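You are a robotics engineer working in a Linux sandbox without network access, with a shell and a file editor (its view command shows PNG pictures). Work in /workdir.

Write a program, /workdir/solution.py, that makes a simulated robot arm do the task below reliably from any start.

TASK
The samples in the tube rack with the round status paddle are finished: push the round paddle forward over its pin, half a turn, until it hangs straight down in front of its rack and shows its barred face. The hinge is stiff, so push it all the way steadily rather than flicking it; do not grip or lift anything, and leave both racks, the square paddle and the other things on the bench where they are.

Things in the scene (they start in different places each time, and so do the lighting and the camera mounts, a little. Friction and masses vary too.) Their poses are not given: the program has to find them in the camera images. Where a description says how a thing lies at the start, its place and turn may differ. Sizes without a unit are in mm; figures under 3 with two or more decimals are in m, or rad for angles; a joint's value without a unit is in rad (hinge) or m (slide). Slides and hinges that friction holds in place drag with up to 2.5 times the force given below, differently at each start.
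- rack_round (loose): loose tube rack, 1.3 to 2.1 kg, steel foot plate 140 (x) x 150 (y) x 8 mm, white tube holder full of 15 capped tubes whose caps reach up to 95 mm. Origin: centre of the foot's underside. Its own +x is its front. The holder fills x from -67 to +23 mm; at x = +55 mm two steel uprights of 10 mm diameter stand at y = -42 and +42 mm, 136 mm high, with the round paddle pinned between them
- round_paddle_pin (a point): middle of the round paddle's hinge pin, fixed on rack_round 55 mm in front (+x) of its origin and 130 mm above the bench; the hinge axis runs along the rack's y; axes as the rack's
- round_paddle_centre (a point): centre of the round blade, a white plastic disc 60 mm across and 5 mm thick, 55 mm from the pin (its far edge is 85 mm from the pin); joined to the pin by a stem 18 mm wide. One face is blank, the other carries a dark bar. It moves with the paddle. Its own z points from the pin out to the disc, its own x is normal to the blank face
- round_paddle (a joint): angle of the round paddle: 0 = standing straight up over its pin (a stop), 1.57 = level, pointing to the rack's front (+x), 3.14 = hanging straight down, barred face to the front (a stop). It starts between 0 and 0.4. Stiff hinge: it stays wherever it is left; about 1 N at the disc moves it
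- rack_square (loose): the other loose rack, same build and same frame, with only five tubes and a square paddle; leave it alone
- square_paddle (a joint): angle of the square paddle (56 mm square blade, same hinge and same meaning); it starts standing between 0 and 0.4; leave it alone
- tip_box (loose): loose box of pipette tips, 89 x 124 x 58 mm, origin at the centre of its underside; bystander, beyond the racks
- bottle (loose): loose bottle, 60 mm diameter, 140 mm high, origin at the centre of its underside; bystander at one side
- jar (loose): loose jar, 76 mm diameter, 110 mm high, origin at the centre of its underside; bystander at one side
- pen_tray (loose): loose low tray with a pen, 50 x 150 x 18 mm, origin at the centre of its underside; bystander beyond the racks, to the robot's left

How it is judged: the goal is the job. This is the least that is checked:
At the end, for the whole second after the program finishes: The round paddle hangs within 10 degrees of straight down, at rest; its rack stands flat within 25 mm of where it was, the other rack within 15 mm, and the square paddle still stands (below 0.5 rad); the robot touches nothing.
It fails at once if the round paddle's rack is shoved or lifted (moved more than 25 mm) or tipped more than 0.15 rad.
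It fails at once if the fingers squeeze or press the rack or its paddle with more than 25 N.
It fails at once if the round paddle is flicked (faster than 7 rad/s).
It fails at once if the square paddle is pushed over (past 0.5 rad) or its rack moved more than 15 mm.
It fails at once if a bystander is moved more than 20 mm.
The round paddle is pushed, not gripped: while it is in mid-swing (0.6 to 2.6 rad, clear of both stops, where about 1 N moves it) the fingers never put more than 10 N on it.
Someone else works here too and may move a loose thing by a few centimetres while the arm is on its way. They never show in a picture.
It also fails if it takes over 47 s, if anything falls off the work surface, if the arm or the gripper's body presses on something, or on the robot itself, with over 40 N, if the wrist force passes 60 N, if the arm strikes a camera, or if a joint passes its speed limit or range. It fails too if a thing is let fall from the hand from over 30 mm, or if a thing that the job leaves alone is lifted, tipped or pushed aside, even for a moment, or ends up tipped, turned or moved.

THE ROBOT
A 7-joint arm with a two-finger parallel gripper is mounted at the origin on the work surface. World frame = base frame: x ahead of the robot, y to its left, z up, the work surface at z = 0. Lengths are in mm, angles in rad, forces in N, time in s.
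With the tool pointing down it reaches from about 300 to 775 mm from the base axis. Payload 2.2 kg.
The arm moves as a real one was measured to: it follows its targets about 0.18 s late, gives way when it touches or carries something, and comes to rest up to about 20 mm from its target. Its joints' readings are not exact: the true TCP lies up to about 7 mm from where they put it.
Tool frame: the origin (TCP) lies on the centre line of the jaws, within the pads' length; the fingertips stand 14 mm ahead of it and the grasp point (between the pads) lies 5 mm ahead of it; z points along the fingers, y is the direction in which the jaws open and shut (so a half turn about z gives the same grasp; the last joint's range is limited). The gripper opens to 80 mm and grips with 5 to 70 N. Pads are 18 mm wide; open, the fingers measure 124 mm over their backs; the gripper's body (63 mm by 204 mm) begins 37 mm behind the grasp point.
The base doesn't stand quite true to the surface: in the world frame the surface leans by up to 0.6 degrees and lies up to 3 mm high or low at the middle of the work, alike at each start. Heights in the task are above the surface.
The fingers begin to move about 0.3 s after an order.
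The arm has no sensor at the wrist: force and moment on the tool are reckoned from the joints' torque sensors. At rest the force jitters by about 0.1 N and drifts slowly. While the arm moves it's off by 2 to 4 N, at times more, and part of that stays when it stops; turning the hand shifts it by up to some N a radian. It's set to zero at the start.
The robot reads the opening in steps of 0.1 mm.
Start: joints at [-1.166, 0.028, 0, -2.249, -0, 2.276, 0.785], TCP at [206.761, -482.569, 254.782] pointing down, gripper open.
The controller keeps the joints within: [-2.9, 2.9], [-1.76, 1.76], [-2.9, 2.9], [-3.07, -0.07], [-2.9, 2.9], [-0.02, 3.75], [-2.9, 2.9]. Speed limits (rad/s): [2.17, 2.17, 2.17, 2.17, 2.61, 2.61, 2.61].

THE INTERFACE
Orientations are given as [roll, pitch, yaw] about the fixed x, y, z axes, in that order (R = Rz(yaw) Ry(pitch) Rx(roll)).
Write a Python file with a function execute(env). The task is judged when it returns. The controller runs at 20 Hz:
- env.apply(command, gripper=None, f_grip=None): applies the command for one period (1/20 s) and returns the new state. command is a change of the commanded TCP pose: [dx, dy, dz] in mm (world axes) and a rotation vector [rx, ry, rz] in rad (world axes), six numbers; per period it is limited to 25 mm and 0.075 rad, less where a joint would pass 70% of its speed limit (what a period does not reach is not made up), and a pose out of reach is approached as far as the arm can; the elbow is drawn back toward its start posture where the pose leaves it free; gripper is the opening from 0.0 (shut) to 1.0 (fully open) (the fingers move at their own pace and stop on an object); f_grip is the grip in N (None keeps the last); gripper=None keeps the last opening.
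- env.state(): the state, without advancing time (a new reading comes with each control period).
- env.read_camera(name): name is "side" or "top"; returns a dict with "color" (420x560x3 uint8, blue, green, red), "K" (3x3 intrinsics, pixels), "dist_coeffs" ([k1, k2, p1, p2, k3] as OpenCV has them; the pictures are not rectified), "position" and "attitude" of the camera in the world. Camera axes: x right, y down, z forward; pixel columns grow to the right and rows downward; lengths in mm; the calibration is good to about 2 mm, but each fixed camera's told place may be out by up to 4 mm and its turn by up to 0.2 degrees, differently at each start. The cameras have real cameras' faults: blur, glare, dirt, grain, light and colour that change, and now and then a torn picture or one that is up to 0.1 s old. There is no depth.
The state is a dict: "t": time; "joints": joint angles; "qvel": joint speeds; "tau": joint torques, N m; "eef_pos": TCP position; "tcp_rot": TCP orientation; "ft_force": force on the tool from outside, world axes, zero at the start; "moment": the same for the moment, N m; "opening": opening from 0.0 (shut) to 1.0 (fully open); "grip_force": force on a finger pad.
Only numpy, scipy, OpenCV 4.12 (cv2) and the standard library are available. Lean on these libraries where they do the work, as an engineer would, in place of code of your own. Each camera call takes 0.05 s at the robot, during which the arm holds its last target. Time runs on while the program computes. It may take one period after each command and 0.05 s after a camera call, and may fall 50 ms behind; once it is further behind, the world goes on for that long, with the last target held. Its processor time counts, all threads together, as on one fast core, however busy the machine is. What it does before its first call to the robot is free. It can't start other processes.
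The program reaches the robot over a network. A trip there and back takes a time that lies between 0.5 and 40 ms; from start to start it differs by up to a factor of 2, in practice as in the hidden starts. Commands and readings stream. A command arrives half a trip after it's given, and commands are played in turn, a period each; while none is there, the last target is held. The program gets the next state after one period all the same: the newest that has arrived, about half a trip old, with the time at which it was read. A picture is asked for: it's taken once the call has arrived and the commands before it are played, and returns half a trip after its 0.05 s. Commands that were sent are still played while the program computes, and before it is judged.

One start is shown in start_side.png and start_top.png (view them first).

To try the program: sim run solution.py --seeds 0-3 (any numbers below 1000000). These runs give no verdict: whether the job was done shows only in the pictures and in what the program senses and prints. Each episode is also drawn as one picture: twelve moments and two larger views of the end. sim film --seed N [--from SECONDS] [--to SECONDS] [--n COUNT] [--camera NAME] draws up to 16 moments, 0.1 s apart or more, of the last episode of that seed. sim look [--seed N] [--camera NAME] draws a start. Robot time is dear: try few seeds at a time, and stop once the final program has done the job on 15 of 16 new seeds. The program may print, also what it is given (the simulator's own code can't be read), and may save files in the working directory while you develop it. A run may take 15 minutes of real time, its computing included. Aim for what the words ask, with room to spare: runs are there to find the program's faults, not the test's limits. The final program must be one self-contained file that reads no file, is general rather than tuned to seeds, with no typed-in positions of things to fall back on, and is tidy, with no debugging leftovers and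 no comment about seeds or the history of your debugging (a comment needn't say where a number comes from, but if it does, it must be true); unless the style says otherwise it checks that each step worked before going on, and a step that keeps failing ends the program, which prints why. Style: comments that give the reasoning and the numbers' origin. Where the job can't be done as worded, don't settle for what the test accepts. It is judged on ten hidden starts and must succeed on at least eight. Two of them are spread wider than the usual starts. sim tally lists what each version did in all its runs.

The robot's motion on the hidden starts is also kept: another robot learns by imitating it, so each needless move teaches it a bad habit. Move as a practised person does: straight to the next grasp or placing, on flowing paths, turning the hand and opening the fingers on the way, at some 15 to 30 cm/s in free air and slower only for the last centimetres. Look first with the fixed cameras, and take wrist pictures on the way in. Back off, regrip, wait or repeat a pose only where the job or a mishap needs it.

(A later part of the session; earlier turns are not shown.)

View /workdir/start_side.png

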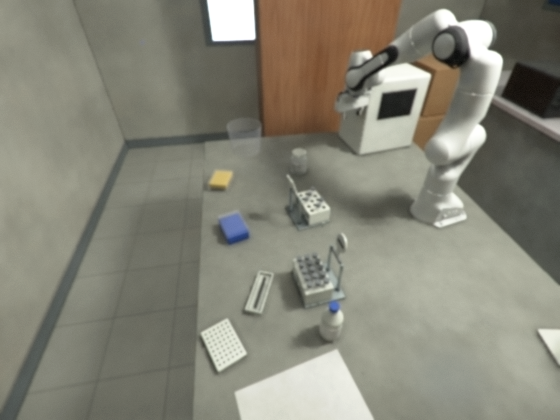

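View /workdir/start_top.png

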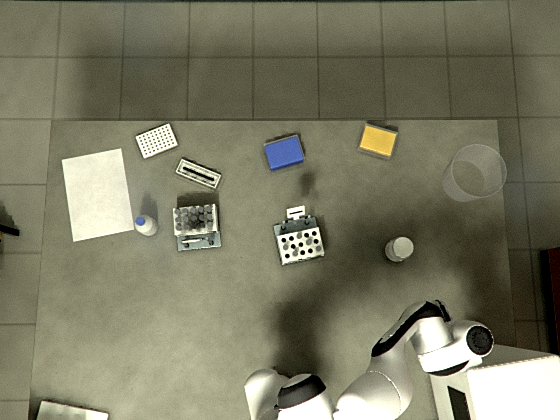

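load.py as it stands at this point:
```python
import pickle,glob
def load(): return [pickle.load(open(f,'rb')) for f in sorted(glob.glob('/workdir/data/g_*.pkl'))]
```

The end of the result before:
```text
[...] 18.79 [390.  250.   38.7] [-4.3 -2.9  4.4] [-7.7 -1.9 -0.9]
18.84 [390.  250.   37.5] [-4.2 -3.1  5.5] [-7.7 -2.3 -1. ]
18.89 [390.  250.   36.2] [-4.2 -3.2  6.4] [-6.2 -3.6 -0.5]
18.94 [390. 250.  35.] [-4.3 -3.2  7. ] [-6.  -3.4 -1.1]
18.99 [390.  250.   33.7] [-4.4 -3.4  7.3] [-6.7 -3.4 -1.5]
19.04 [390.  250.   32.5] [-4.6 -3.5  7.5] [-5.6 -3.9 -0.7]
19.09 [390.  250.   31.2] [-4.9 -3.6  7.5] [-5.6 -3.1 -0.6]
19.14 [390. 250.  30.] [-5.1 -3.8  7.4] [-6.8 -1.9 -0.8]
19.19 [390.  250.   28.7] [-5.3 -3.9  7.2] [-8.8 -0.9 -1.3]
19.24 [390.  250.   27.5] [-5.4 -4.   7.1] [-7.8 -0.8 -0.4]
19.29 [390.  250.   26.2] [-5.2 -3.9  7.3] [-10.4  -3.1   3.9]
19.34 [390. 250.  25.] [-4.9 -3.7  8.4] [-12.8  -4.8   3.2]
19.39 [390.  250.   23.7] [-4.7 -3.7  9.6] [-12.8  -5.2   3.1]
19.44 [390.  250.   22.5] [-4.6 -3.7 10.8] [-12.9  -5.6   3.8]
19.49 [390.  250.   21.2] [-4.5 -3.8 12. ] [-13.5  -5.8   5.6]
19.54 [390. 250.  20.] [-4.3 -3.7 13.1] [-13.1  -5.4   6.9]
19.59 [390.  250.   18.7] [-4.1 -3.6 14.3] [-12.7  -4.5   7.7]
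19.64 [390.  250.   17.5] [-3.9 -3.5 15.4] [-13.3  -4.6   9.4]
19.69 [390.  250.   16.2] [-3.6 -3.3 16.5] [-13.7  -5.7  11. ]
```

```bash
cd /workdir; cat > p1.py <<'E'
"""Push the round status paddle over its pin until it hangs straight down.

1. Find both racks, the jar and the bottle by matching drawn models to the pictures.
2. Plan one stroke of the shut fingertips round the pin.  The hand leans as it goes,
   so that its body misses the rack's uprights and whatever stands near by.
3. Fly in, checking on the way that nothing was moved, and push until the stop is felt.
4. Lift clear and check the paddle in the pictures.

Lengths are in mm, angles in rad, forces in N.  A rack's pose is (x, y, yaw, paddle angle).
"""
from functools import lru_cache

import cv2
import numpy as np
from scipy.interpolate import CubicSpline
from scipy.optimize import least_squares
from scipy.spatial.transform import Rotation, Slerp

cv2.setNumThreads(1)        # processor time counts over all threads, so more gain nothing

BENCH_Z = 3.0               # touching the bench with the fingertips gave 1 to 4 mm
PIN = np.array([55.0, 0.0, 130.0])      # in the rack's frame, from the task
UP = np.array([0.0, 0.0, 1.0])


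class Failure(Exception):
    """A step failed in a way that trying again will not mend."""


# ---------------------------------------------------------------- geometry

def rot_x(a):
    c, s = np.cos(a), np.sin(a)
    return np.array([[1, 0, 0], [0, c, -s], [0, s, c]])


def rot_y(a):
    c, s = np.cos(a), np.sin(a)
    return np.array([[c, 0, s], [0, 1, 0], [-s, 0, c]])


def rot_z(a):
    c, s = np.cos(a), np.sin(a)
    return np.array([[c, -s, 0], [s, c, 0], [0, 0, 1]])


def box(x0, x1, y0, y1, z0, z1):
    return np.array([(x, y, z) for x in (x0, x1) for y in (y0, y1) for z in (z0, z1)], float)


def ring(x, y, z, radius, n=12):
    a = np.linspace(0, 2 * np.pi, n, endpoint=False)
    return np.c_[x + radius * np.cos(a), y + radius * np.sin(a), np.full(n, z)]


def cylinder(x, y, radius, z0, z1):
    return np.vstack([ring(x, y, z0, radius), ring(x, y, z1, radius)])


def to_world(points, pose):
    return points @ rot_z(pose[2]).T + (pose[0], pose[1], BENCH_Z)


def to_rack(points, pose):
    return (points - np.array([pose[0], pose[1], BENCH_Z])) @ rot_z(pose[2])


def ease(u):
    """0 to 1 with no jump in slope at either end."""
    u = np.clip(u, 0, 1)
    return u * u * (3 - 2 * u)


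# ---------------------------------------------------------------- the arm's shape

# Modified Denavit-Hartenberg rows (a, d, alpha) of a Franka Panda.  With the TCP 205.6 mm
# along the last axis they reproduce the pose that this robot reports.
DH = [(0, 333, 0), (0, 0, -np.pi / 2), (0, 316, np.pi / 2), (82.5, 0, np.pi / 2),
      (-82.5, 384, -np.pi / 2), (0, 0, np.pi / 2), (88, 0, np.pi / 2)]
WRIST_LENGTH, WRIST_OFFSET = 205.6, 88.0
SHOULDER = np.array([0.0, 0.0, 333.0])
JOINT_LOW = np.array([-2.9, -1.76, -2.9, -3.07, -2.9, -0.02, -2.9])
JOINT_HIGH = np.array([2.9, 1.76, 2.9, -0.07, 2.9, 3.75, 2.9])

# Boxes (low corner, high corner) in the tool frame: the shut fingers and the body are sized
# as the task gives them.  The wrist's box is a generous guess at the Panda's last link.
FINGERS = np.array([(-10.5, -22, -32), (10.5, 22, 14)])
BODY = np.array([(-31.5, -102, -110), (31.5, 102, -32)])
WRIST = np.array([(-46, -50, -290), (46, 50, -98)])


def kinematics(q):
    """Joint origins, joint axes, TCP position and TCP orientation."""
    p, r, origins, axes = np.zeros(3), np.eye(3), [], []
    for (a, d, alpha), angle in zip(DH, q):
        p = p + a * r[:, 0]
        r = r @ rot_x(alpha) @ rot_z(angle)
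        p = p + d * r[:, 2]
        origins.append(p)
        axes.append(r[:, 2])
    return np.array(origins), np.array(axes), p + WRIST_LENGTH * r[:, 2], r @ rot_z(-np.pi / 4)


# ---------------------------------------------------------------- pictures

def fine_detail(image):
    """Drop the slow changes of brightness, which come from the light and not from things."""
    return image - cv2.GaussianBlur(image, (0, 0), 4)


def crop(image, window):
    x, y, w, h = window
    return image[y:y + h, x:x + w]


class View:
    """One camera's rectified picture.  The median of several shots drops grain and tears."""

    def __init__(self, name, shots, joints):
        shot = shots[0]
        self.name, self.K, self.position = name, shot["K"], np.array(shot["position"])
        self.R = Rotation.from_euler("xyz", shot["attitude"]).as_matrix()
        colour = shot["color"]
        if len(shots) == 3:
            a, b, c = (s["color"] for s in shots)
            colour = np.maximum(np.minimum(a, b), np.minimum(np.maximum(a, b), c))
        if np.any(shot["dist_coeffs"]):
            colour = cv2.undistort(colour, self.K, shot["dist_coeffs"])
        self.colour = colour.astype(np.float32)
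        self.grey = cv2.transform(self.colour, np.full((1, 3), 1 / 3))
        if name == "top":       # this camera's edges ring and its grain is coarse
            self.grey = cv2.GaussianBlur(self.grey, (0, 0), 0.6)
        self.clear = self.clear_of_arm(joints)
        self.detail = fine_detail(self.grey) * self.clear

    def project(self, points):
        c = (points - self.position) @ self.R
        return c[..., :2] / c[..., 2:] * self.K[0, 0] + self.K[:2, 2]

    def on_plane(self, pixel, height):
        ray = self.R @ np.linalg.solve(self.K, [pixel[0], pixel[1], 1])
        return (self.position + ray * (BENCH_Z + height - self.position[2]) / ray[2])[:2]

    def shifted(self, pose, pixels):
        """The pose at which a thing shows so many pixels further on; 60 mm is its mid-height."""
        middle = self.project(to_world(60 * UP, pose))
        return np.r_[self.on_plane(middle + pixels, 60), pose[2:]]

    def window(self, points, pad):
        uv = self.project(points)
        low = np.maximum(np.floor(uv.min(0)) - pad, 0)
        high = np.minimum(np.ceil(uv.max(0)) + pad, self.grey.shape[::-1])
        return np.r_[low, high - low].astype(int)

    def fill(self, image, points, value):
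        cv2.fillConvexPoly(image, cv2.convexHull(np.int32(self.project(points).round())), value)

    def clear_of_arm(self, joints):
        """1 where the arm is not in the picture, 0 where it may be."""
        origins, _, tcp, r = kinematics(joints)
        mask = np.ones_like(self.grey)
        for part in (FINGERS, BODY, WRIST):
            self.fill(mask, box(*(part + [[-10], [10]]).T.ravel()) @ r.T + tcp, 0)
        for i, j, radius in ((1, 3, 95), (3, 4, 90), (4, 6, 70)):   # upper arm, forearm, wrist
            ends = origins[[i, j]]
            depth = ((ends - self.position) @ self.R[:, 2]).min()
            a, b = self.project(ends).astype(int).tolist()
            cv2.line(mask, a, b, 0, int(2 * radius * self.K[0, 0] / depth))
        return mask


# ---------------------------------------------------------------- drawing and fitting a rack

# Kinds of surface, each drawn in one shade.  WELL is the deck in the tubes' shadow.
(BENCH, FOOT, RIM, DECK, WELL, WALL, FACE, GAP, CAP, TUBE, HOLE, POST, BLADE, BAR) = range(14)
# Usual brightness above the bench's, in bench units: rounded medians of fits to trial pictures.
SHADES = {"top": np.array([0, .3, -1., 1.1, .33, .55, .3, .05, .45, .4, -.4, -.07, .75, -.2]),
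          "side": np.array([0, -.07, -.25, .55, .02, .16, .0, .03, -.06, .3, -.45, -.2, .25, -.2])}
BLUR = {"top": 0.6, "side": 1.2}        # pixels, fitted likewise
OVERSAMPLE = 4
RACK_HULL = np.vstack([box(-70, 70, -75, 75, 0, 95), box(55, 90, -47, 47, 130, 215)])
SWING_HULL = np.vstack([RACK_HULL, box(55, 140, -30, 30, 45, 215)])


@lru_cache(maxsize=None)
def holder_parts(kind, open_face):
    """Convex parts of the tube holder, hindmost first.

    The deck's height and width and the tubes' pitch and size, which the task does not give,
    were fitted to trial pictures.
    """
    parts = [(WALL, box(-67, 23, -70, 70, 8, 63))]
    if open_face is not None:
        parts += [(FACE, box(open_face, open_face, -70, 70, 8, 63)),
                  (GAP, box(open_face, open_face, -66, 66, 12, 49))]
    parts.append((DECK, box(-67, 23, -70, 70, 63, 63)))
    if kind == "round":
        parts.append((WELL, box(-53.5, 9.5, -55, 55, 63, 63)))
    # The square paddle's rack has a tube in every third place.
    places = [(-22 + 26.8 * i, 26 * j, kind == "round" or (i - j) % 3 == 1)
              for i in (-1, 0, 1) for j in range(-2, 3)]
    parts += [(HOLE, ring(x, y, 63, 7.5)) for x, y, full in places if not full]
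    parts += [(TUBE, cylinder(x, y, 9.5, 63, 78)) for x, y, full in places if full]
    parts += [(CAP, cylinder(x, y, 9, 78, 95)) for x, y, full in places if full]
    return parts


FOOT_PARTS = [(RIM, box(-70, 70, -75, 75, 0, 8)), (FOOT, box(-70, 70, -75, 75, 8, 8))]
UPRIGHTS = [[(POST, cylinder(55, y, 9, 8, 14)), (POST, cylinder(55, y, 5, 8, 136))]
            for y in (-42, 42)]
PIN_PART = (POST, box(51, 59, -42, 42, 126, 134))
STEM = box(-2.5, 2.5, -9, 9, 0, 30)
BLADES = {"round": cylinder(-55, 0, 30, -2.5, 2.5) @ rot_y(np.pi / 2).T,
          "square": box(-2.5, 2.5, -28, 28, 27, 83)}
BAR_MARK = box(-2.5, -2.5, -23, 23, 49, 61)


def draw_rack(view, kind, pose, window):
    """Oversampled picture of which surface shows where, painted from back to front."""
    eye = to_rack(view.position, pose)
    holder = holder_parts(kind, 23 if eye[0] > 23 else -67 if eye[0] < -67 else None)
    swing = rot_y(pose[3])
    paddle = [(BLADE, STEM), (BLADE, BLADES[kind])]
    if (eye - PIN) @ swing[:, 0] < 0:
        paddle.append((BAR, BAR_MARK))
    far, near = UPRIGHTS if eye[1] > 0 else UPRIGHTS[::-1]
    gantry = far + [PIN_PART] + [(s, p @ swing.T + PIN) for s, p in paddle] + near
    parts = FOOT_PARTS + (holder + gantry if eye[0] > 35 else gantry + holder)
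    uv = view.project(to_world(np.vstack([p for _, p in parts]), pose))
    uv = np.int32((((uv - window[:2] + 0.5) * OVERSAMPLE - 0.5) * 16).round())  # 4 fraction bits
    labels, first = np.zeros(window[:1:-1] * OVERSAMPLE, np.uint8), 0
    for surface, p in parts:
        cv2.fillConvexPoly(labels, cv2.convexHull(uv[first:first + len(p)]), surface, cv2.LINE_8, 4)
        first += len(p)
    return labels


def paint(view, labels, shades):
    """What the camera would see of the drawing with these shades."""
    table = np.zeros(256, np.float32)
    table[:len(shades)] = shades
    image = cv2.resize(cv2.LUT(labels, table), None, fx=1 / OVERSAMPLE, fy=1 / OVERSAMPLE,
                       interpolation=cv2.INTER_AREA)
    return cv2.GaussianBlur(image, (0, 0), BLUR[view.name])


def fit_shades(view, labels, window, region=None):
    """Fit every surface's shade, held loosely to the usual ones, as the light is unknown.

    Returns the shades, the share of the picture's detail they explain and the pixels used.
    """
    basis = np.stack([fine_detail(paint(view, labels, e)).ravel() for e in np.eye(BAR + 1)[1:]], 1)
    if region is None:
        region = cv2.dilate(np.uint8(labels[::OVERSAMPLE, ::OVERSAMPLE] > 0), np.ones((5, 5)))
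    used = (region * crop(view.clear, window)).ravel()
    basis, seen = basis * used[:, None], crop(view.detail, window).ravel() * used
    usual = SHADES[view.name][1:]
    expected = basis @ usual
    usual = usual * max(expected @ seen, 0) / (expected @ expected + 1e-6)
    shades = usual + np.linalg.solve(basis.T @ basis + 2 * np.eye(len(usual)),
                                     basis.T @ (seen - basis @ usual))
    rest = seen - basis @ shades
    return np.r_[0, shades], 1 - (rest @ rest + 1e-6) / (seen @ seen + 1e-6), used


def fit_rack(view, kind, pose, rounds):
    """Refine a pose by Gauss-Newton steps on the picture; returns it and its score.

    Differences are taken over about half a pixel, since the drawing is stepped below that.
    Large residuals (shadows, glare) are weighted down.
    """
    steps = np.diag([1.5, 1.5, 0.025, 0.06])
    window = view.window(to_world(RACK_HULL, pose), 4)
    seen = crop(view.detail, window).ravel()
    for _ in range(rounds):
        shades, _, used = fit_shades(view, draw_rack(view, kind, pose, window), window)
        ahead, behind = np.array([[
            fine_detail(paint(view, draw_rack(view, kind, pose + sign * step, window), shades)).ravel()
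            for step in steps] for sign in (1, -1)])
        slope, rest = (ahead - behind) / 2, (seen - (ahead + behind).mean(0) / 2) * used
        weighted = slope * used / (rest @ rest / (used.sum() + 1) + rest ** 2 / 2 + 1e-6)
        move = np.linalg.solve(weighted @ slope.T + np.eye(4), weighted @ rest)
        pose = pose + np.clip(move, -2.5, 2.5) @ steps
        pose[3] = np.clip(pose[3], 0, np.pi)
    return pose, fit_shades(view, draw_rack(view, kind, pose, window), window)[1]


def match_rack(view, detail, kind, pose, reach):
    """Slide the usual look of a rack over the picture; returns the best score and pose."""
    window = view.window(to_world(RACK_HULL, pose), 1)
    template = fine_detail(paint(view, draw_rack(view, kind, pose, window), SHADES[view.name]))
    area = view.window(to_world(RACK_HULL, pose), 1 + reach)
    scores = cv2.matchTemplate(crop(detail, area), template, cv2.TM_CCOEFF_NORMED)
    _, score, _, place = cv2.minMaxLoc(scores)
    return score, view.shifted(pose, area[:2] + place - window[:2])


# The zone searched for racks is the arm's reach over the bench, in two tiles as the
# perspective changes from left to right; 65 pixels are about 215 mm.
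TILES, TILE_REACH = ((500, -200), (500, 200)), 65


def find_rack(views, kind, other=None, near=None):
    """Search the top picture for a rack, and let both pictures choose among the best matches."""
    top, side = views["top"], views["side"]
    # Even out the contrast, or bright clutter would outscore the dim full rack.
    detail = top.detail / np.sqrt(cv2.GaussianBlur(top.detail ** 2, (0, 0), 8) + 4)
    if other is not None:
        top.fill(detail, to_world(RACK_HULL[:8], other), 0)
    if near is None:
        seeds = [(x, y, yaw, 0.2) for x, y in TILES for yaw in np.arange(40) * np.pi / 20]
        reach = TILE_REACH
    else:
        seeds, reach = [near + (0, 0, turn, 0) for turn in np.arange(-5, 6) * 0.12], 28
    matches = sorted((match_rack(top, detail, kind, np.array(s), reach) for s in seeds),
                     key=lambda m: -m[0])
    guesses = []
    for score, pose in matches:
        if score > 0.7 * matches[0][0] and len(guesses) < 3 and all(
                np.hypot(*(pose - g)[:2]) > 30 or np.cos(pose[2] - g[2]) < 0.9 for g in guesses):
            guesses.append(pose)
    if near is None:
        # The holder looks alike turned half round its own middle, 22 mm behind the origin.
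        best = guesses[0]
        turned = np.r_[to_world(np.array([-44, 0, 0]), best)[:2], best[2] + np.pi, best[3]]
        if all(np.hypot(*(turned - g)[:2]) > 15 or np.cos(turned[2] - g[2]) < 0.9 for g in guesses):
            guesses.append(turned)
    rated = []
    for pose in guesses:
        pose, top_score = fit_rack(top, kind, match_rack(top, detail, kind, pose, 3)[1], 2)
        side_pose, side_score = fit_rack(side, kind, match_rack(side, side.detail, kind, pose, 3)[1], 1)
        rated.append((top_score + side_score, pose, side_pose))
    rated.sort(key=lambda r: -r[0])
    DEBUG.append([round(r[0], 2) for r in rated])
    _, pose, side_pose = rated[0]
    pose, top_score = fit_rack(top, kind, pose, 3)
    if top_score < 0.3:     # true fits explained half the detail or more, false ones about a fifth
        return None
    # The side camera tells distance poorly, but across its line of sight it is about as good
    # as the top one, so averaging there lessens the calibration error.
    side_pose, side_score = fit_rack(side, kind, side_pose, 2)
    sight = (pose[:2] - side.position[:2]) / np.hypot(*(pose[:2] - side.position[:2]))
    across = np.array([-sight[1], sight[0]])
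    gap = (side_pose - pose)[:2] @ across
    DEBUG.append((round(top_score, 2), round(side_score, 2), round(gap, 1)))
    if side_score > 0.3 and abs(gap) < 15:
        pose[:2] += 0.5 * gap * across
    return pose


# ---------------------------------------------------------------- jar and bottle

# Radius and height from the task; radius of the lid or cap as the pictures show it.
VESSELS = {"jar": (38, 110, 34), "bottle": (30, 140, 14)}


def find_vessel(views, name, racks):
    """Find the jar by its white lid or the bottle by its blue cap, seen in both cameras."""
    _, height, radius = VESSELS[name]
    x, y = np.mgrid[220:780:3, -660:660:3].astype(float)
    tops = np.stack([x, y, np.full_like(x, BENCH_Z + height - 3)], -1)
    total = np.zeros(x.shape, np.float32)
    for view in views.values():
        blue, green, red = cv2.split(view.colour)
        cue = view.grey if name == "jar" else (blue - (green + red) / 2) / (view.grey + 20)
        # A trace of fixed noise keeps blank, overexposed areas from matching anything.
        grain = np.random.default_rng(0).standard_normal(cue.shape, np.float32)
        cue = cue + grain * (3 if name == "jar" else 0.05)
        uv = view.project(tops).astype(np.float32)
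        for band in np.array_split(np.arange(x.shape[1]), 4):   # the lid's look varies with y
            middle = tops[len(x) // 2, band[len(band) // 2]]
            rim = view.project(ring(*middle, radius, 24)) - view.project(middle)
            half = int(np.abs(rim).max()) + 5
            template = np.zeros((2 * half + 1, 2 * half + 1), np.float32)
            cv2.fillConvexPoly(template, np.int32((rim + half) * 16), 1, cv2.LINE_8, 4)
            area = view.window(tops[:, band].reshape(-1, 3)[::7], half + 3)
            scores = cv2.matchTemplate(crop(cue, area), cv2.GaussianBlur(template, (0, 0), 1),
                                       cv2.TM_CCOEFF_NORMED)
            if view.name == "side":     # allow for the two cameras' disagreement
                scores = cv2.dilate(scores, np.ones((5, 5)))
            total[:, band] += cv2.remap(scores, uv[:, band] - np.float32(area[:2] + half), None,
                                        cv2.INTER_LINEAR)
    for rack in racks:
        total[np.hypot(x - rack[0], y - rack[1]) < 95] = 0      # no room for it there
    best = np.unravel_index(total.argmax(), total.shape)
    t2 = total.copy(); t2[np.hypot(x - x[best], y - y[best]) < 60] = 0
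    DEBUG.append((name, x[best], y[best], round(float(total[best]), 2), round(float(t2.max()), 2)))
    return np.array([x[best], y[best], 0, 0]) if total[best] > 0.8 else None

DEBUG = []
E
cat > t4.py <<'E'
from load import *;from p1 import *;import time,pickle
np.set_printoptions(suppress=True,linewidth=200,precision=2,legacy='1.25')
D=load();P,_=pickle.load(open('P.pkl','rb'));S=[]
for i,d in enumerate(D):
    t0=time.process_time();DEBUG.clear()
    V={n:View(n,d[n][:3],d['s']['joints']) for n in ('top','side')}
    sq=find_rack(V,'square');ro=find_rack(V,'round',sq);t1=time.process_time()
    j=find_vessel(V,'jar',[sq,ro]);b=find_vessel(V,'bottle',[sq,ro]);S.append(dict(round=ro,square=sq,jar=j,bottle=b))
    q=[x[3] for x in P if x[0]==i]
    print(i,ro-q[0],(sq-q[2])[:3],DEBUG,round(t1-t0,2),round(time.process_time()-t1,2))
pickle.dump(S,open('S.pkl','wb'))
E
export OMP_NUM_THREADS=1 OPENBLAS_NUM_THREADS=1; python3 t4.py
```

```text
0 [ 2.74 -0.52 -6.28  0.11] [ 1.86 -0.84  0.  ] [[1.62, 1.09], (0.87, 0.76, 5.0), [1.08, 1.05], (0.59, 0.54, 7.0), ('jar', 652.0, 315.0, 1.65, 1.34), ('bottle', 484.0, -462.0, 1.76, 0.81)] 0.35 0.08
1 [-2.01  0.28 -0.   -0.  ] [-2.42  0.71  0.  ] [[1.49, 0.94], (0.73, 0.78, -3.9), [1.03, 1.03], (0.5, 0.56, -3.8), ('jar', 496.0, -396.0, 1.67, 0.94), ('bottle', 460.0, 411.0, 1.87, 0.6)] 0.41 0.07
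2 [-0.14 -0.68 -0.   -0.01] [ 2.91 -0.43 -0.  ] [[1.4, 0.95], (0.84, 0.58, 6.7), [1.35, 1.22], (0.71, 0.64, 0.6), ('jar', 586.0, 432.0, 1.52, 1.01), ('bottle', 604.0, -456.0, 1.73, 0.67)] 0.41 0.07
3 [-0.31 -0.33 -0.   -0.04] [-0.63  0.2   0.  ] [[1.52, 1.0], (0.82, 0.72, -0.3), [1.33, 1.22], (0.56, 0.78, -0.2), ('jar', 562.0, 405.0, 1.75, 1.25), ('bottle', 556.0, -399.0, 1.72, 0.65)] 0.41 0.05
4 [-1.98  0.55  0.   -0.  ] [-1.61  0.45 -0.  ] [[1.38, 0.99], (0.77, 0.6, -3.2), [1.19, 0.96], (0.6, 0.61, -4.0), ('jar', 586.0, -459.0, 1.48, 0.97), ('bottle', 667.0, 492.0, 1.72, 0.75)] 0.3 0.06
5 [-16.44 -39.8    3.14   0.07] [ 0.21 -0.61  0.  ] [[1.49, 0.85], (0.81, 0.71, 1.4), [1.16, 1.13], (0.7, 0.48, 3.5), ('jar', 529.0, -429.0, 1.65, 0.93), ('bottle', 610.0, 456.0, 1.84, 0.71)] 0.33 0.05
6 [ 0.04 -0.5  -0.   -0.  ] [-0.89  0.13 -0.  ] [[1.56, 1.04], (0.87, 0.7, -0.9), [0.97, 0.95], (0.62, 0.35, 0.6), ('jar', 616.0, 468.0, 1.51, 0.88), ('bottle', 436.0, -381.0, 1.71, 0.66)] 0.31 0.05
7 [-0.61  0.21  0.   -0.  ] [-0.39 -0.34 -0.  ] [[1.4, 1.05], (0.79, 0.63, 0.0), [1.05, 0.88], (0.57, 0.49, -0.2), ('jar', 601.0, -405.0, 1.69, 0.86), ('bottle', 463.0, 408.0, 1.87, 0.7)] 0.31 0.05
8 [-0.27 -0.46  6.28 -0.01] [-1.35  0.58 -0.  ] [[1.41, 0.96], (0.86, 0.56, -2.0), [0.71, 0.68], (0.64, 0.25, 7.6), ('jar', 520.0, -435.0, 1.73, 0.94), ('bottle', 457.0, 456.0, 1.86, 0.73)] 0.28 0.05
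9 [-1.47  0.61 -0.   -0.  ] [-1.76  0.39 -0.  ] [[1.48, 1.01], (0.73, 0.75, -3.5), [1.41, 1.27], (0.64, 0.78, -1.6), ('jar', 619.0, 429.0, 1.46, 1.3), ('bottle', 574.0, -462.0, 1.66, 0.65)] 0.28 0.05
10 [ 1.14 -0.11 -0.    0.  ] [-0.38 -0.2   0.  ] [[1.45, 0.92], (0.85, 0.61, 0.1), [1.19, 0.88, 0.19], (0.58, 0.64, 2.8), ('jar', 574.0, -459.0, 1.71, 0.86), ('bottle', 439.0, 423.0, 1.88, 0.58)] 0.3 0.05
11 [-0.11 -0.64 -0.   -0.01] [ 3.37 -0.55  0.  ] [[1.55, 1.04], (0.88, 0.66, 7.9), [0.94, 0.76, 0.51, 0.42], (0.66, 0.29, 9.0), ('jar', 436.0, 369.0, 1.46, 1.15), ('bottle', 580.0, -387.0, 1.65, 0.54)] 0.34 0.05
12 [-43.85  14.96  -3.14  -0.02] [-3.41  0.55 -0.  ] [[1.62, 1.12, 0.89], (0.82, 0.81, -6.2), [1.3, 1.19], (0.55, 0.77, -5.1), ('jar', 463.0, -393.0, 1.76, 1.03), ('bottle', 538.0, 402.0, 1.89, 0.6)] 0.32 0.05
13 [-39.28 -20.76  -3.14   0.16] [-0.61  0.59 -0.  ] [[1.63, 1.14], (0.86, 0.77, -0.9), [1.13, 1.12], (0.64, 0.5, -1.4), ('jar', 577.0, 462.0, 1.56, 1.42), ('bottle', 556.0, -450.0, 1.73, 0.66)] 0.29 0.05
14 [ 1.24 -0.19 -0.    0.  ] [ 2.13 -1.64  0.  ] [[1.52, 0.98], (0.84, 0.7, 5.3), [1.05, 1.04, 0.47], (0.5, 0.66, 3.4), ('jar', 511.0, -417.0, 1.61, 0.97), ('bottle', 694.0, 456.0, 1.86, 0.54)] 0.3 0.05
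15 [ 0.98 -0.43 -0.   -0.01] [ 0.9  -1.01  0.  ] [[1.39, 0.92], (0.82, 0.58, 3.1), [0.8, 0.65], (0.5, 0.37, 2.8), ('jar', 484.0, -423.0, 1.64, 0.91), ('bottle', 688.0, 390.0, 1.84, 0.6)] 0.3 0.05
16 [-0.62 -0.37 -0.   -0.11] [-1.73  0.79 -0.  ] [[1.36, 0.69], (0.74, 0.64, -2.5), [1.13, 1.04], (0.57, 0.58, -0.3), ('jar', 619.0, 396.0, 1.69, 0.83), ('bottle', 487.0, -420.0, 1.77, 0.55)] 0.3 0.05
17 [ 4.45 -1.44 -0.    0.  ] [ 3.82 -0.71 -0.  ] [[1.42, 0.98], (0.84, 0.59, 8.4), [1.09, 0.81, 0.44], (0.51, 0.6, 8.9), ('jar', 511.0, -429.0, 1.64, 0.97), ('bottle', 604.0, 441.0, 1.86, 0.67)] 0.31 0.05
18 [ 1.18 -0.13 -0.   -0.01] [ 1.99 -2.06 -0.  ] [[1.48, 1.05, 0.91], (0.89, 0.6, 5.2), [1.08, 0.98], (0.66, 0.42, 3.5), ('jar', 559.0, 426.0, 1.72, 1.04), ('bottle', 469.0, -438.0, 1.62, 0.59)] 0.32 0.05
19 [40.25 18.08 -3.14 -0.2 ] [-0.86 -0.11  0.  ] [[1.43, 0.96], (0.79, 0.66, -1.5), [1.19, 1.19, 0.86], (0.63, 0.58, 1.2), ('jar', 589.0, 459.0, 1.3, 0.93), ('bottle', 514.0, -390.0, 1.73, 0.85)] 0.32 0.05
```

```bash
cd /workdir; python3 - <<'E'
s=open('p1.py').read()
a=s.index("    rated = []\n");b=s.index("    pose, top_score = fit_rack(top, kind, pose, 3)")
s=s[:a]+'''    fits = {"top": [fit_rack(top, kind, match_rack(top, detail, kind, g, 3)[1], 2)[0]
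                    for g in guesses]}
    fits["side"] = [fit_rack(side, kind, match_rack(side, side.detail, kind, p, 3)[1], 1)[0]
                    for p in fits["top"]]
    merits = sum(compare(views[name], kind, fits[name]) for name in fits)
    DEBUG.append(np.array([compare(views[name], kind, fits[name]) for name in fits]).round(2).tolist())
    pose, side_pose = (fits[name][merits.argmax()] for name in ("top", "side"))
'''+s[b:]
s=s.replace('''# The zone searched''','''def compare(view, kind, poses):
    """Rate rival poses on the very same pixels, so that what one leaves unexplained counts."""
    window = view.window(np.vstack([to_world(SWING_HULL, p) for p in poses]), 4)
    drawings = [draw_rack(view, kind, p, window) for p in poses]
    covered = np.any([d[::OVERSAMPLE, ::OVERSAMPLE] for d in drawings], 0)
    region = cv2.dilate(np.uint8(covered), np.ones((5, 5)))
    return -np.log([1 - fit_shades(view, d, window, region)[1] for d in drawings])


# The zone searched''')
open('p1.py','w').write(s)
s=open('t4.py').read().replace("j=find_vessel(V,'jar',[sq,ro]);b=find_vessel(V,'bottle',[sq,ro])","b=find_vessel(V,'bottle',[sq,ro]);j=find_vessel(V,'jar',[sq,ro,b])").replace("ro-q[0],(sq-q[2])[:3],DEBUG","np.hypot(*(ro-q[0])[:2]).round(),np.hypot(*(sq-q[2])[:2]).round(),DEBUG[2],DEBUG[-1]")
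open('t4.py','w').write(s)
E
export OMP_NUM_THREADS=1 OPENBLAS_NUM_THREADS=1; python3 t4.py
```

```text
0 3.0 2.0 [[0.86, 0.62], [0.69, 0.43]] ('jar', 652.0, 315.0, 1.65, 0.89) 0.37 0.06
1 2.0 3.0 [[0.64, 0.36], [0.7, 0.48]] ('jar', 496.0, -396.0, 1.67, 0.94) 0.38 0.06
2 1.0 3.0 [[1.23, 0.62], [0.99, 0.48]] ('jar', 586.0, 432.0, 1.52, 0.79) 0.37 0.06
3 0.0 1.0 [[0.53, 0.75], [0.51, 1.48]] ('jar', 562.0, 405.0, 1.75, 1.12) 0.34 0.06
4 2.0 2.0 [[0.83, 0.58], [0.92, 0.35]] ('jar', 586.0, -459.0, 1.48, 0.92) 0.34 0.06
5 1.0 1.0 [[0.87, 0.79], [0.74, 0.56]] ('jar', 529.0, -429.0, 1.65, 0.93) 0.35 0.06
6 0.0 1.0 [[0.96, 0.52], [0.43, 0.31]] ('jar', 616.0, 468.0, 1.51, 0.88) 0.36 0.06
7 1.0 1.0 [[0.81, 0.44], [0.63, 0.34]] ('jar', 601.0, -405.0, 1.69, 0.79) 0.34 0.06
8 1.0 1.0 [[0.96, 0.35], [0.09, 0.09]] ('jar', 520.0, -435.0, 1.73, 0.76) 0.35 0.06
9 2.0 2.0 [[1.02, 0.63], [1.44, 0.7]] ('jar', 619.0, 429.0, 1.46, 0.93) 0.36 0.05
10 1.0 0.0 [[0.8, 0.34, 0.0], [0.84, 0.29, 0.01]] ('jar', 574.0, -459.0, 1.71, 0.86) 0.41 0.06
11 1.0 3.0 [[1.09, 0.34, 0.42, 0.42], [0.33, 0.15, 0.17, 0.15]] ('jar', 436.0, 369.0, 1.46, 0.93) 0.45 0.06
12 3.0 3.0 [[0.71, 0.53], [1.12, 0.9]] ('jar', 463.0, -393.0, 1.76, 1.03) 0.42 0.05
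13 1.0 1.0 [[0.73, 1.0], [0.56, 0.66]] ('jar', 577.0, 462.0, 1.56, 0.98) 0.38 0.05
14 1.0 3.0 [[0.66, 0.46, 0.22], [0.79, 0.44, 0.26]] ('jar', 511.0, -417.0, 1.61, 0.97) 0.36 0.06
15 1.0 1.0 [[0.65, 0.36], [0.33, 0.15]] ('jar', 484.0, -423.0, 1.64, 0.91) 0.34 0.06
16 1.0 2.0 [[0.8, 0.37], [0.81, 0.44]] ('jar', 619.0, 396.0, 1.69, 0.83) 0.35 0.05
17 5.0 4.0 [[0.37, 0.66, 0.25], [0.27, 0.89, 0.17]] ('jar', 511.0, -429.0, 1.64, 0.97) 0.36 0.05
18 1.0 3.0 [[1.09, 0.59], [0.46, 0.38]] ('jar', 559.0, 426.0, 1.72, 1.04) 0.42 0.05
19 1.0 1.0 [[0.62, 0.52, 0.07], [0.5, 0.33, 0.19]] ('jar', 589.0, 459.0, 1.3, 0.93) 0.4 0.06
```

```bash
cd /workdir; sed -i 's/from scipy.interpolate import CubicSpline/from scipy.interpolate import BSpline, PchipInterpolator/' p1.py
cat > p2.py <<'E'


# ---------------------------------------------------------------- clearances

def along(corners, spacing=12):
    """Points along a chain of straight edges."""
    corners = np.asarray(corners, float)
    return np.vstack([np.linspace(a, b, int(np.linalg.norm(b - a) / spacing) + 2)
                      for a, b in zip(corners[:-1], corners[1:])])


# The hand comes from above, so the things' upper edges are what it can meet.
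RACK_EDGES = np.vstack(
    [along([(-60, -62, 95), (15, -62, 95), (15, 62, 95), (-60, 62, 95), (-60, -62, 95)], 20),
     along([(-67, -70, 63), (23, -70, 63), (23, 70, 63), (-67, 70, 63), (-67, -70, 63)], 35),
     along([(58, -42, 133), (58, 42, 133)], 20)]
    + [np.vstack([ring(55, y, 136, 5, 6), along([(60, y, 64), (60, y, 127)], 9)]) for y in (-42, 42)])
# A standing paddle of either shape, at both ends of its starting range of 0 to 0.4 rad.
STANDING_EDGES = np.vstack([along([(0, -28, 27), (0, -28, 85), (0, 28, 85), (0, 28, 27)], 20)
                            @ rot_y(a).T + PIN for a in (0, 0.4)])
VESSEL_EDGES = {"jar": np.vstack([ring(0, 0, z, 38, 16) for z in (80, 110)]),
                "bottle": np.vstack([ring(0, 0, 80, 30), ring(0, 0, 115, 30), ring(0, 0, 140, 17)])}


def neighbours(scene):
    """Edge points of all the tall things that must be left alone, in the world."""
    edges = dict(VESSEL_EDGES, square=np.vstack([RACK_EDGES, STANDING_EDGES]))
    return np.vstack([to_world(edges[name], pose) for name, pose in scene.items()
                      if name in edges and pose is not None])


def clearance(tcp, rot, points, parts):
    """For each pose of the hand, the least distance from its parts to the points (< 0 inside)."""
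    local = (points - tcp[:, None]) @ rot
    least = np.inf
    for low, high in parts:
        d = np.abs(local - (low + high) / 2) - (high - low) / 2
        deepest = np.maximum(np.maximum(d[..., 0], d[..., 1]), d[..., 2])
        d = np.maximum(d, 0)
        least = np.minimum(least, np.sqrt(np.einsum("ijk,ijk->ij", d, d)) + np.minimum(deepest, 0))
    return least.min(1)


def joint_margin(q, tcp, rot):
    """Follow poses as the controller does, elbow drawn back to its start.

    Returns how near the joints come to their limits, or -1 if a pose is out of reach.
    """
    rest, margin = q, np.inf
    for p, r in zip(tcp, rot):
        for _ in range(4):
            origins, axes, now, now_rot = kinematics(q)
            jacobian = np.vstack([np.cross(axes, now - origins).T / 1000, axes.T])
            error = np.r_[(p - now) / 1000, Rotation.from_matrix(r @ now_rot.T).as_rotvec()]
            inverse = np.linalg.solve(jacobian @ jacobian.T + 1e-4 * np.eye(6), jacobian).T
            pull = 0.1 * (rest - q)
            q = q + pull + inverse @ (error - jacobian @ pull)
        if np.linalg.norm(error[:3]) > 0.01:
            return -1.0
        margin = min(margin, (q - JOINT_LOW).min(), (JOINT_HIGH - q).min())
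    return margin


# ---------------------------------------------------------------- the stroke

RUN_UP = 22.0           # the stroke starts this far behind an upright paddle
START_RADIUS = 68.0     # far enough out that the body, 46 mm behind the tips, clears the disc
KNOTS = (0.0, 1.8, 2.8, 4.0)

# A stroke's style: (lean, roll, turn, radius) in mid-swing and at the end, and a side shift.
# The hanging disc lies below the uprights' tops and the body overhangs the fingers by 22 mm,
# so the hand must lean outward by atan(22 / 46) = 0.45 rad or more.  Where a neighbour or the
# arm's reach forbids that, the fingers push nearer the pin and the body stays over the uprights.
USUAL_STYLE = np.array([0.30, 0, 0, 60, 0.75, 0, 0, 58, 0])
STEEP_STYLE = np.array([0.05, 0, 0, 48, 0.30, 0, 0, 34, 0])
STYLE_SCALE = np.array([0.3, 0.2, 0.3, 8, 0.3, 0.2, 0.3, 10, 5])    # changes of equal cost
# At the least radii the stiffest hinge (2.5 N at 55 mm) needs 3.3 N and 4.6 N.
STYLE_LOW = np.array([-0.3, -0.5, -0.7, 42, 0.0, -0.5, -0.7, 30, -8])
STYLE_HIGH = np.array([0.7, 0.5, 0.7, 66, 1.0, 0.5, 0.7, 64, 8])


def stroke_poses(rack, style, angles):
    """TCP positions and orientations that hold the fingertips to the paddle at these angles."""
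    middle, end, side = style[:4], style[4:8], style[8]
    shape = PchipInterpolator(KNOTS, [(0, 0, middle[2], START_RADIUS), middle, end, end])
    lean, roll, turn, radius = shape(np.clip(angles, 0, KNOTS[-1])).T
    rot = Rotation.from_euler("yxz", np.c_[lean, roll, turn]).as_matrix() @ np.diag([1., -1, -1])
    zero = np.zeros_like(angles)
    outward = np.c_[np.sin(angles), zero, np.cos(angles)]
    push = np.c_[np.cos(angles), zero, -np.sin(angles)]
    # The shut tips are about an 18 mm cube round the grasp point; its foremost corner touches
    # the blade, 2.5 mm off the blade's middle.  The 0.02 rounds the change of corner.
    stand_off = 2.5 + 9 * (np.sqrt(np.einsum("ij,ijk->ik", push, rot) ** 2 + 0.02).sum(1) - 0.2)
    grasp_point = PIN + (0, side, 0) + radius[:, None] * outward - stand_off[:, None] * push
    return to_world(grasp_point - 5 * rot[:, :, 2], rack), rot_z(rack[2]) @ rot


def stroke_room(rack, style, others):
    """Room to the own rack, to the neighbours, to the bench and to the limits of reach."""
    angles = np.array([0.3, 1.0, 1.5, 1.9, 2.2, 2.5, 2.8, np.pi])
    tcp, rot = stroke_poses(rack, style, angles)
    own = clearance(tcp, rot, to_world(RACK_EDGES, rack), (BODY,))
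    # The wrist's centre lies 88 mm off the tool's axis, on the shoulder's side.
    axis = rot[:, :, 2]
    hub = tcp - WRIST_LENGTH * axis
    inward = SHOULDER + 100 * UP - hub
    inward -= axis * np.sum(inward * axis, 1, keepdims=True)
    centre = hub + WRIST_OFFSET * inward / np.linalg.norm(inward, axis=1, keepdims=True)
    near = np.minimum(clearance(tcp, rot, others, (FINGERS, BODY, WRIST)),
                      np.linalg.norm(others - centre[:, None], axis=2).min(1) - 65)
    # Staying over the tip box's 58 mm spares finding it and the lower things.
    low = (box(*BODY.T.ravel()) @ rot[:, 2].T).min(0) + tcp[:, 2] - BENCH_Z - 58
    # Stretched out the wrist is 719 mm from the shoulder; within 200 mm it nears the base.
    reach = np.minimum(719 - np.linalg.norm(centre - SHOULDER, axis=1),
                       np.hypot(centre[:, 0], centre[:, 1]) - 200)
    return np.array([own, near, low, reach])


def plan_stroke(scene):
    """The style nearest the usual one that leaves room for errors of sight and motion."""
    rack, others = scene["round"], neighbours(scene)
    distance = np.hypot(*(others - to_world(np.array([130, 0, 0]), rack))[:, :2].T)
    others = others[distance <= max(260, distance.min())]
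    wanted = np.array([[15], [35], [20], [45]])

    def cost(style):
        lack = np.maximum(1 - stroke_room(rack, style, others) / wanted, 0)
        twist = (style[5:7] - style[1:3]) / 0.2         # keep the hand from wriggling
        return np.r_[(style - USUAL_STYLE) / STYLE_SCALE, twist, (4 * lack + 12 * lack ** 2).ravel()]

    best = None
    for guess in (USUAL_STYLE, STEEP_STYLE):
        result = least_squares(cost, guess, bounds=(STYLE_LOW, STYLE_HIGH), x_scale=STYLE_SCALE,
                               ftol=0.005, max_nfev=14)
        if best is None or result.cost < best.cost:
            best = result
        if best.cost < 2:
            break
    DEBUG.append((best.cost, best.x, stroke_room(rack, best.x, others).min(1)))
    if stroke_room(rack, best.x, others).min() < 0:
        raise Failure("the hand has no room to push the paddle down")
    return best.x
E
cat > t5.py <<'E'
import pickle,time
exec(open('p1.py').read()+open('p2.py').read())
np.set_printoptions(suppress=True,linewidth=200,precision=2,legacy='1.25')
q0=np.array([-1.166,.028,0,-2.249,0,2.276,.785])
for i,sc in enumerate(pickle.load(open('S.pkl','rb'))):
    t=time.process_time()
    try: st=plan_stroke(sc)
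    except Failure: print('FAIL')
    st=DEBUG[-1][1];t=time.process_time()-t
    p,r=stroke_poses(sc['round'],st,np.linspace(0,3.3,8));_,_,p0,r0=kinematics(q0);m=[]
    for f in (np.eye(3),rot_z(np.pi)):
        u=np.linspace(0,1,7)[1:-1];rr=Slerp([0,1],Rotation.from_matrix([r0,r[0]@f]))(u).as_matrix()
        m.append(joint_margin(q0,np.vstack([p0+u[:,None]*(p[0]-p0),p]),np.vstack([rr,r@f])))
    print(i,sc['round'][:3],round(DEBUG[-1][0],1),*DEBUG[-1][1:],round(t,2),np.array(m))
E
export OMP_NUM_THREADS=1 OPENBLAS_NUM_THREADS=1; python3 t5.py
```

```text
0 [ 497.53 -106.5     1.4 ] 4.7 [ 0.22 -0.   -0.09 59.3   0.63 -0.05 -0.07 32.31  0.05] [ 12.    30.42  45.76 222.41] 0.11 [ 0.55 -0.45]
1 [496.93 254.54   2.32] 83.4 [-0.1  -0.16 -0.37 45.57  0.25 -0.08 -0.29 31.91  2.8 ] [  2.81  21.87  60.44 213.79] 0.17 [ 0.25 -0.17]
2 [521.03 216.11   5.69] 0.7 [ 0.3   0.    0.   60.    0.75  0.    0.   58.    0.  ] [ 12.2  142.51  19.6   74.04] 0.01 [ 0.42 -2.16]
3 [447.79 163.9    0.11] 0.7 [ 0.3   0.    0.   60.    0.75  0.    0.   58.    0.  ] [12.2 77.7 19.6 79.1] 0.01 [ 0.34 -1.08]
4 [ 552.26 -255.45    0.88] 0.7 [ 0.3   0.    0.   60.    0.75  0.    0.   58.    0.  ] [ 12.2  181.11  19.6   92.71] 0.01 [ 0.77 -0.25]
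5 [ 460.08 -248.17    1.16] 0.7 [ 0.3   0.    0.   60.    0.75  0.    0.   58.    0.  ] [ 12.2   83.68  19.6  233.28] 0.01 [ 0.67 -0.41]
6 [466.6  251.28   6.02] 0.7 [ 0.3   0.    0.   60.    0.75  0.    0.   58.    0.  ] [12.2  98.86 19.6  71.4 ] 0.01 [ 0.33 -1.25]
7 [ 551.25 -113.93    1.3 ] 119.0 [ 0.05  0.    0.   48.    0.3   0.    0.   34.    0.  ] [  1.33  19.55  64.04 216.39] 0.06 [ 0.63 -0.07]
8 [428.8  115.38   5.62] 15.0 [-0.04 -0.41  0.21 55.28  0.78 -0.28  0.07 30.19  7.93] [ 11.84  25.74  17.27 139.7 ] 0.13 [ 0.36 -1.27]
9 [ 580.88 -213.38    3.77] 0.7 [ 0.3   0.    0.   60.    0.75  0.    0.   58.    0.  ] [ 12.2   64.93  19.6  215.31] 0.01 [-0.03  0.76]
10 [ 541.43 -266.07    3.52] 0.7 [ 0.3   0.    0.   60.    0.75  0.    0.   58.    0.  ] [ 12.2   57.4   19.6  197.93] 0.01 [-0.17  0.62]
11 [345.14 268.98   5.56] 0.7 [ 0.3   0.    0.   60.    0.75  0.    0.   58.    0.  ] [ 12.2   41.18  19.6  165.7 ] 0.01 [ 0.16 -1.63]
12 [437.53 -81.4    5.97] 0.7 [ 0.3   0.    0.   60.    0.75  0.    0.   58.    0.  ] [ 12.2  148.34  19.6  107.26] 0.01 [ 0.53 -1.2 ]
13 [464.38 123.29   0.49] 0.7 [ 0.3   0.    0.   60.    0.75  0.    0.   58.    0.  ] [ 12.2  125.91  19.6   75.12] 0.01 [ 0.37 -0.99]
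14 [ 612.63 -107.51    3.24] 0.7 [ 0.3   0.    0.   60.    0.75  0.    0.   58.    0.  ] [ 12.2  152.39  19.6  135.32] 0.01 [-1.  0.]
15 [ 537.71 -147.53    4.04] 0.7 [ 0.3   0.    0.   60.    0.75  0.    0.   58.    0.  ] [ 12.2   42.78  19.6  225.13] 0.01 [0.15 0.67]
16 [463.01 196.19   5.23] 0.7 [ 0.3   0.    0.   60.    0.75  0.    0.   58.    0.  ] [ 12.2  178.35  19.6  219.06] 0.01 [ 0.34 -1.8 ]
17 [556.83 159.24   4.72] 0.7 [ 0.3   0.    0.   60.    0.75  0.    0.   58.    0.  ] [ 12.2   33.24  19.6  235.57] 0.01 [0.18 0.47]
18 [ 515.78 -164.32    1.68] 0.7 [ 0.3   0.    0.   60.    0.75  0.    0.   58.    0.  ] [ 12.2  184.88  19.6  207.97] 0.01 [ 0.61 -0.4 ]
19 [557.67 -84.2    3.55] 0.7 [ 0.3   0.    0.   60.    0.75  0.    0.   58.    0.  ] [ 12.2  131.16  19.6  113.15] 0.01 [-0.48  0.46]
```

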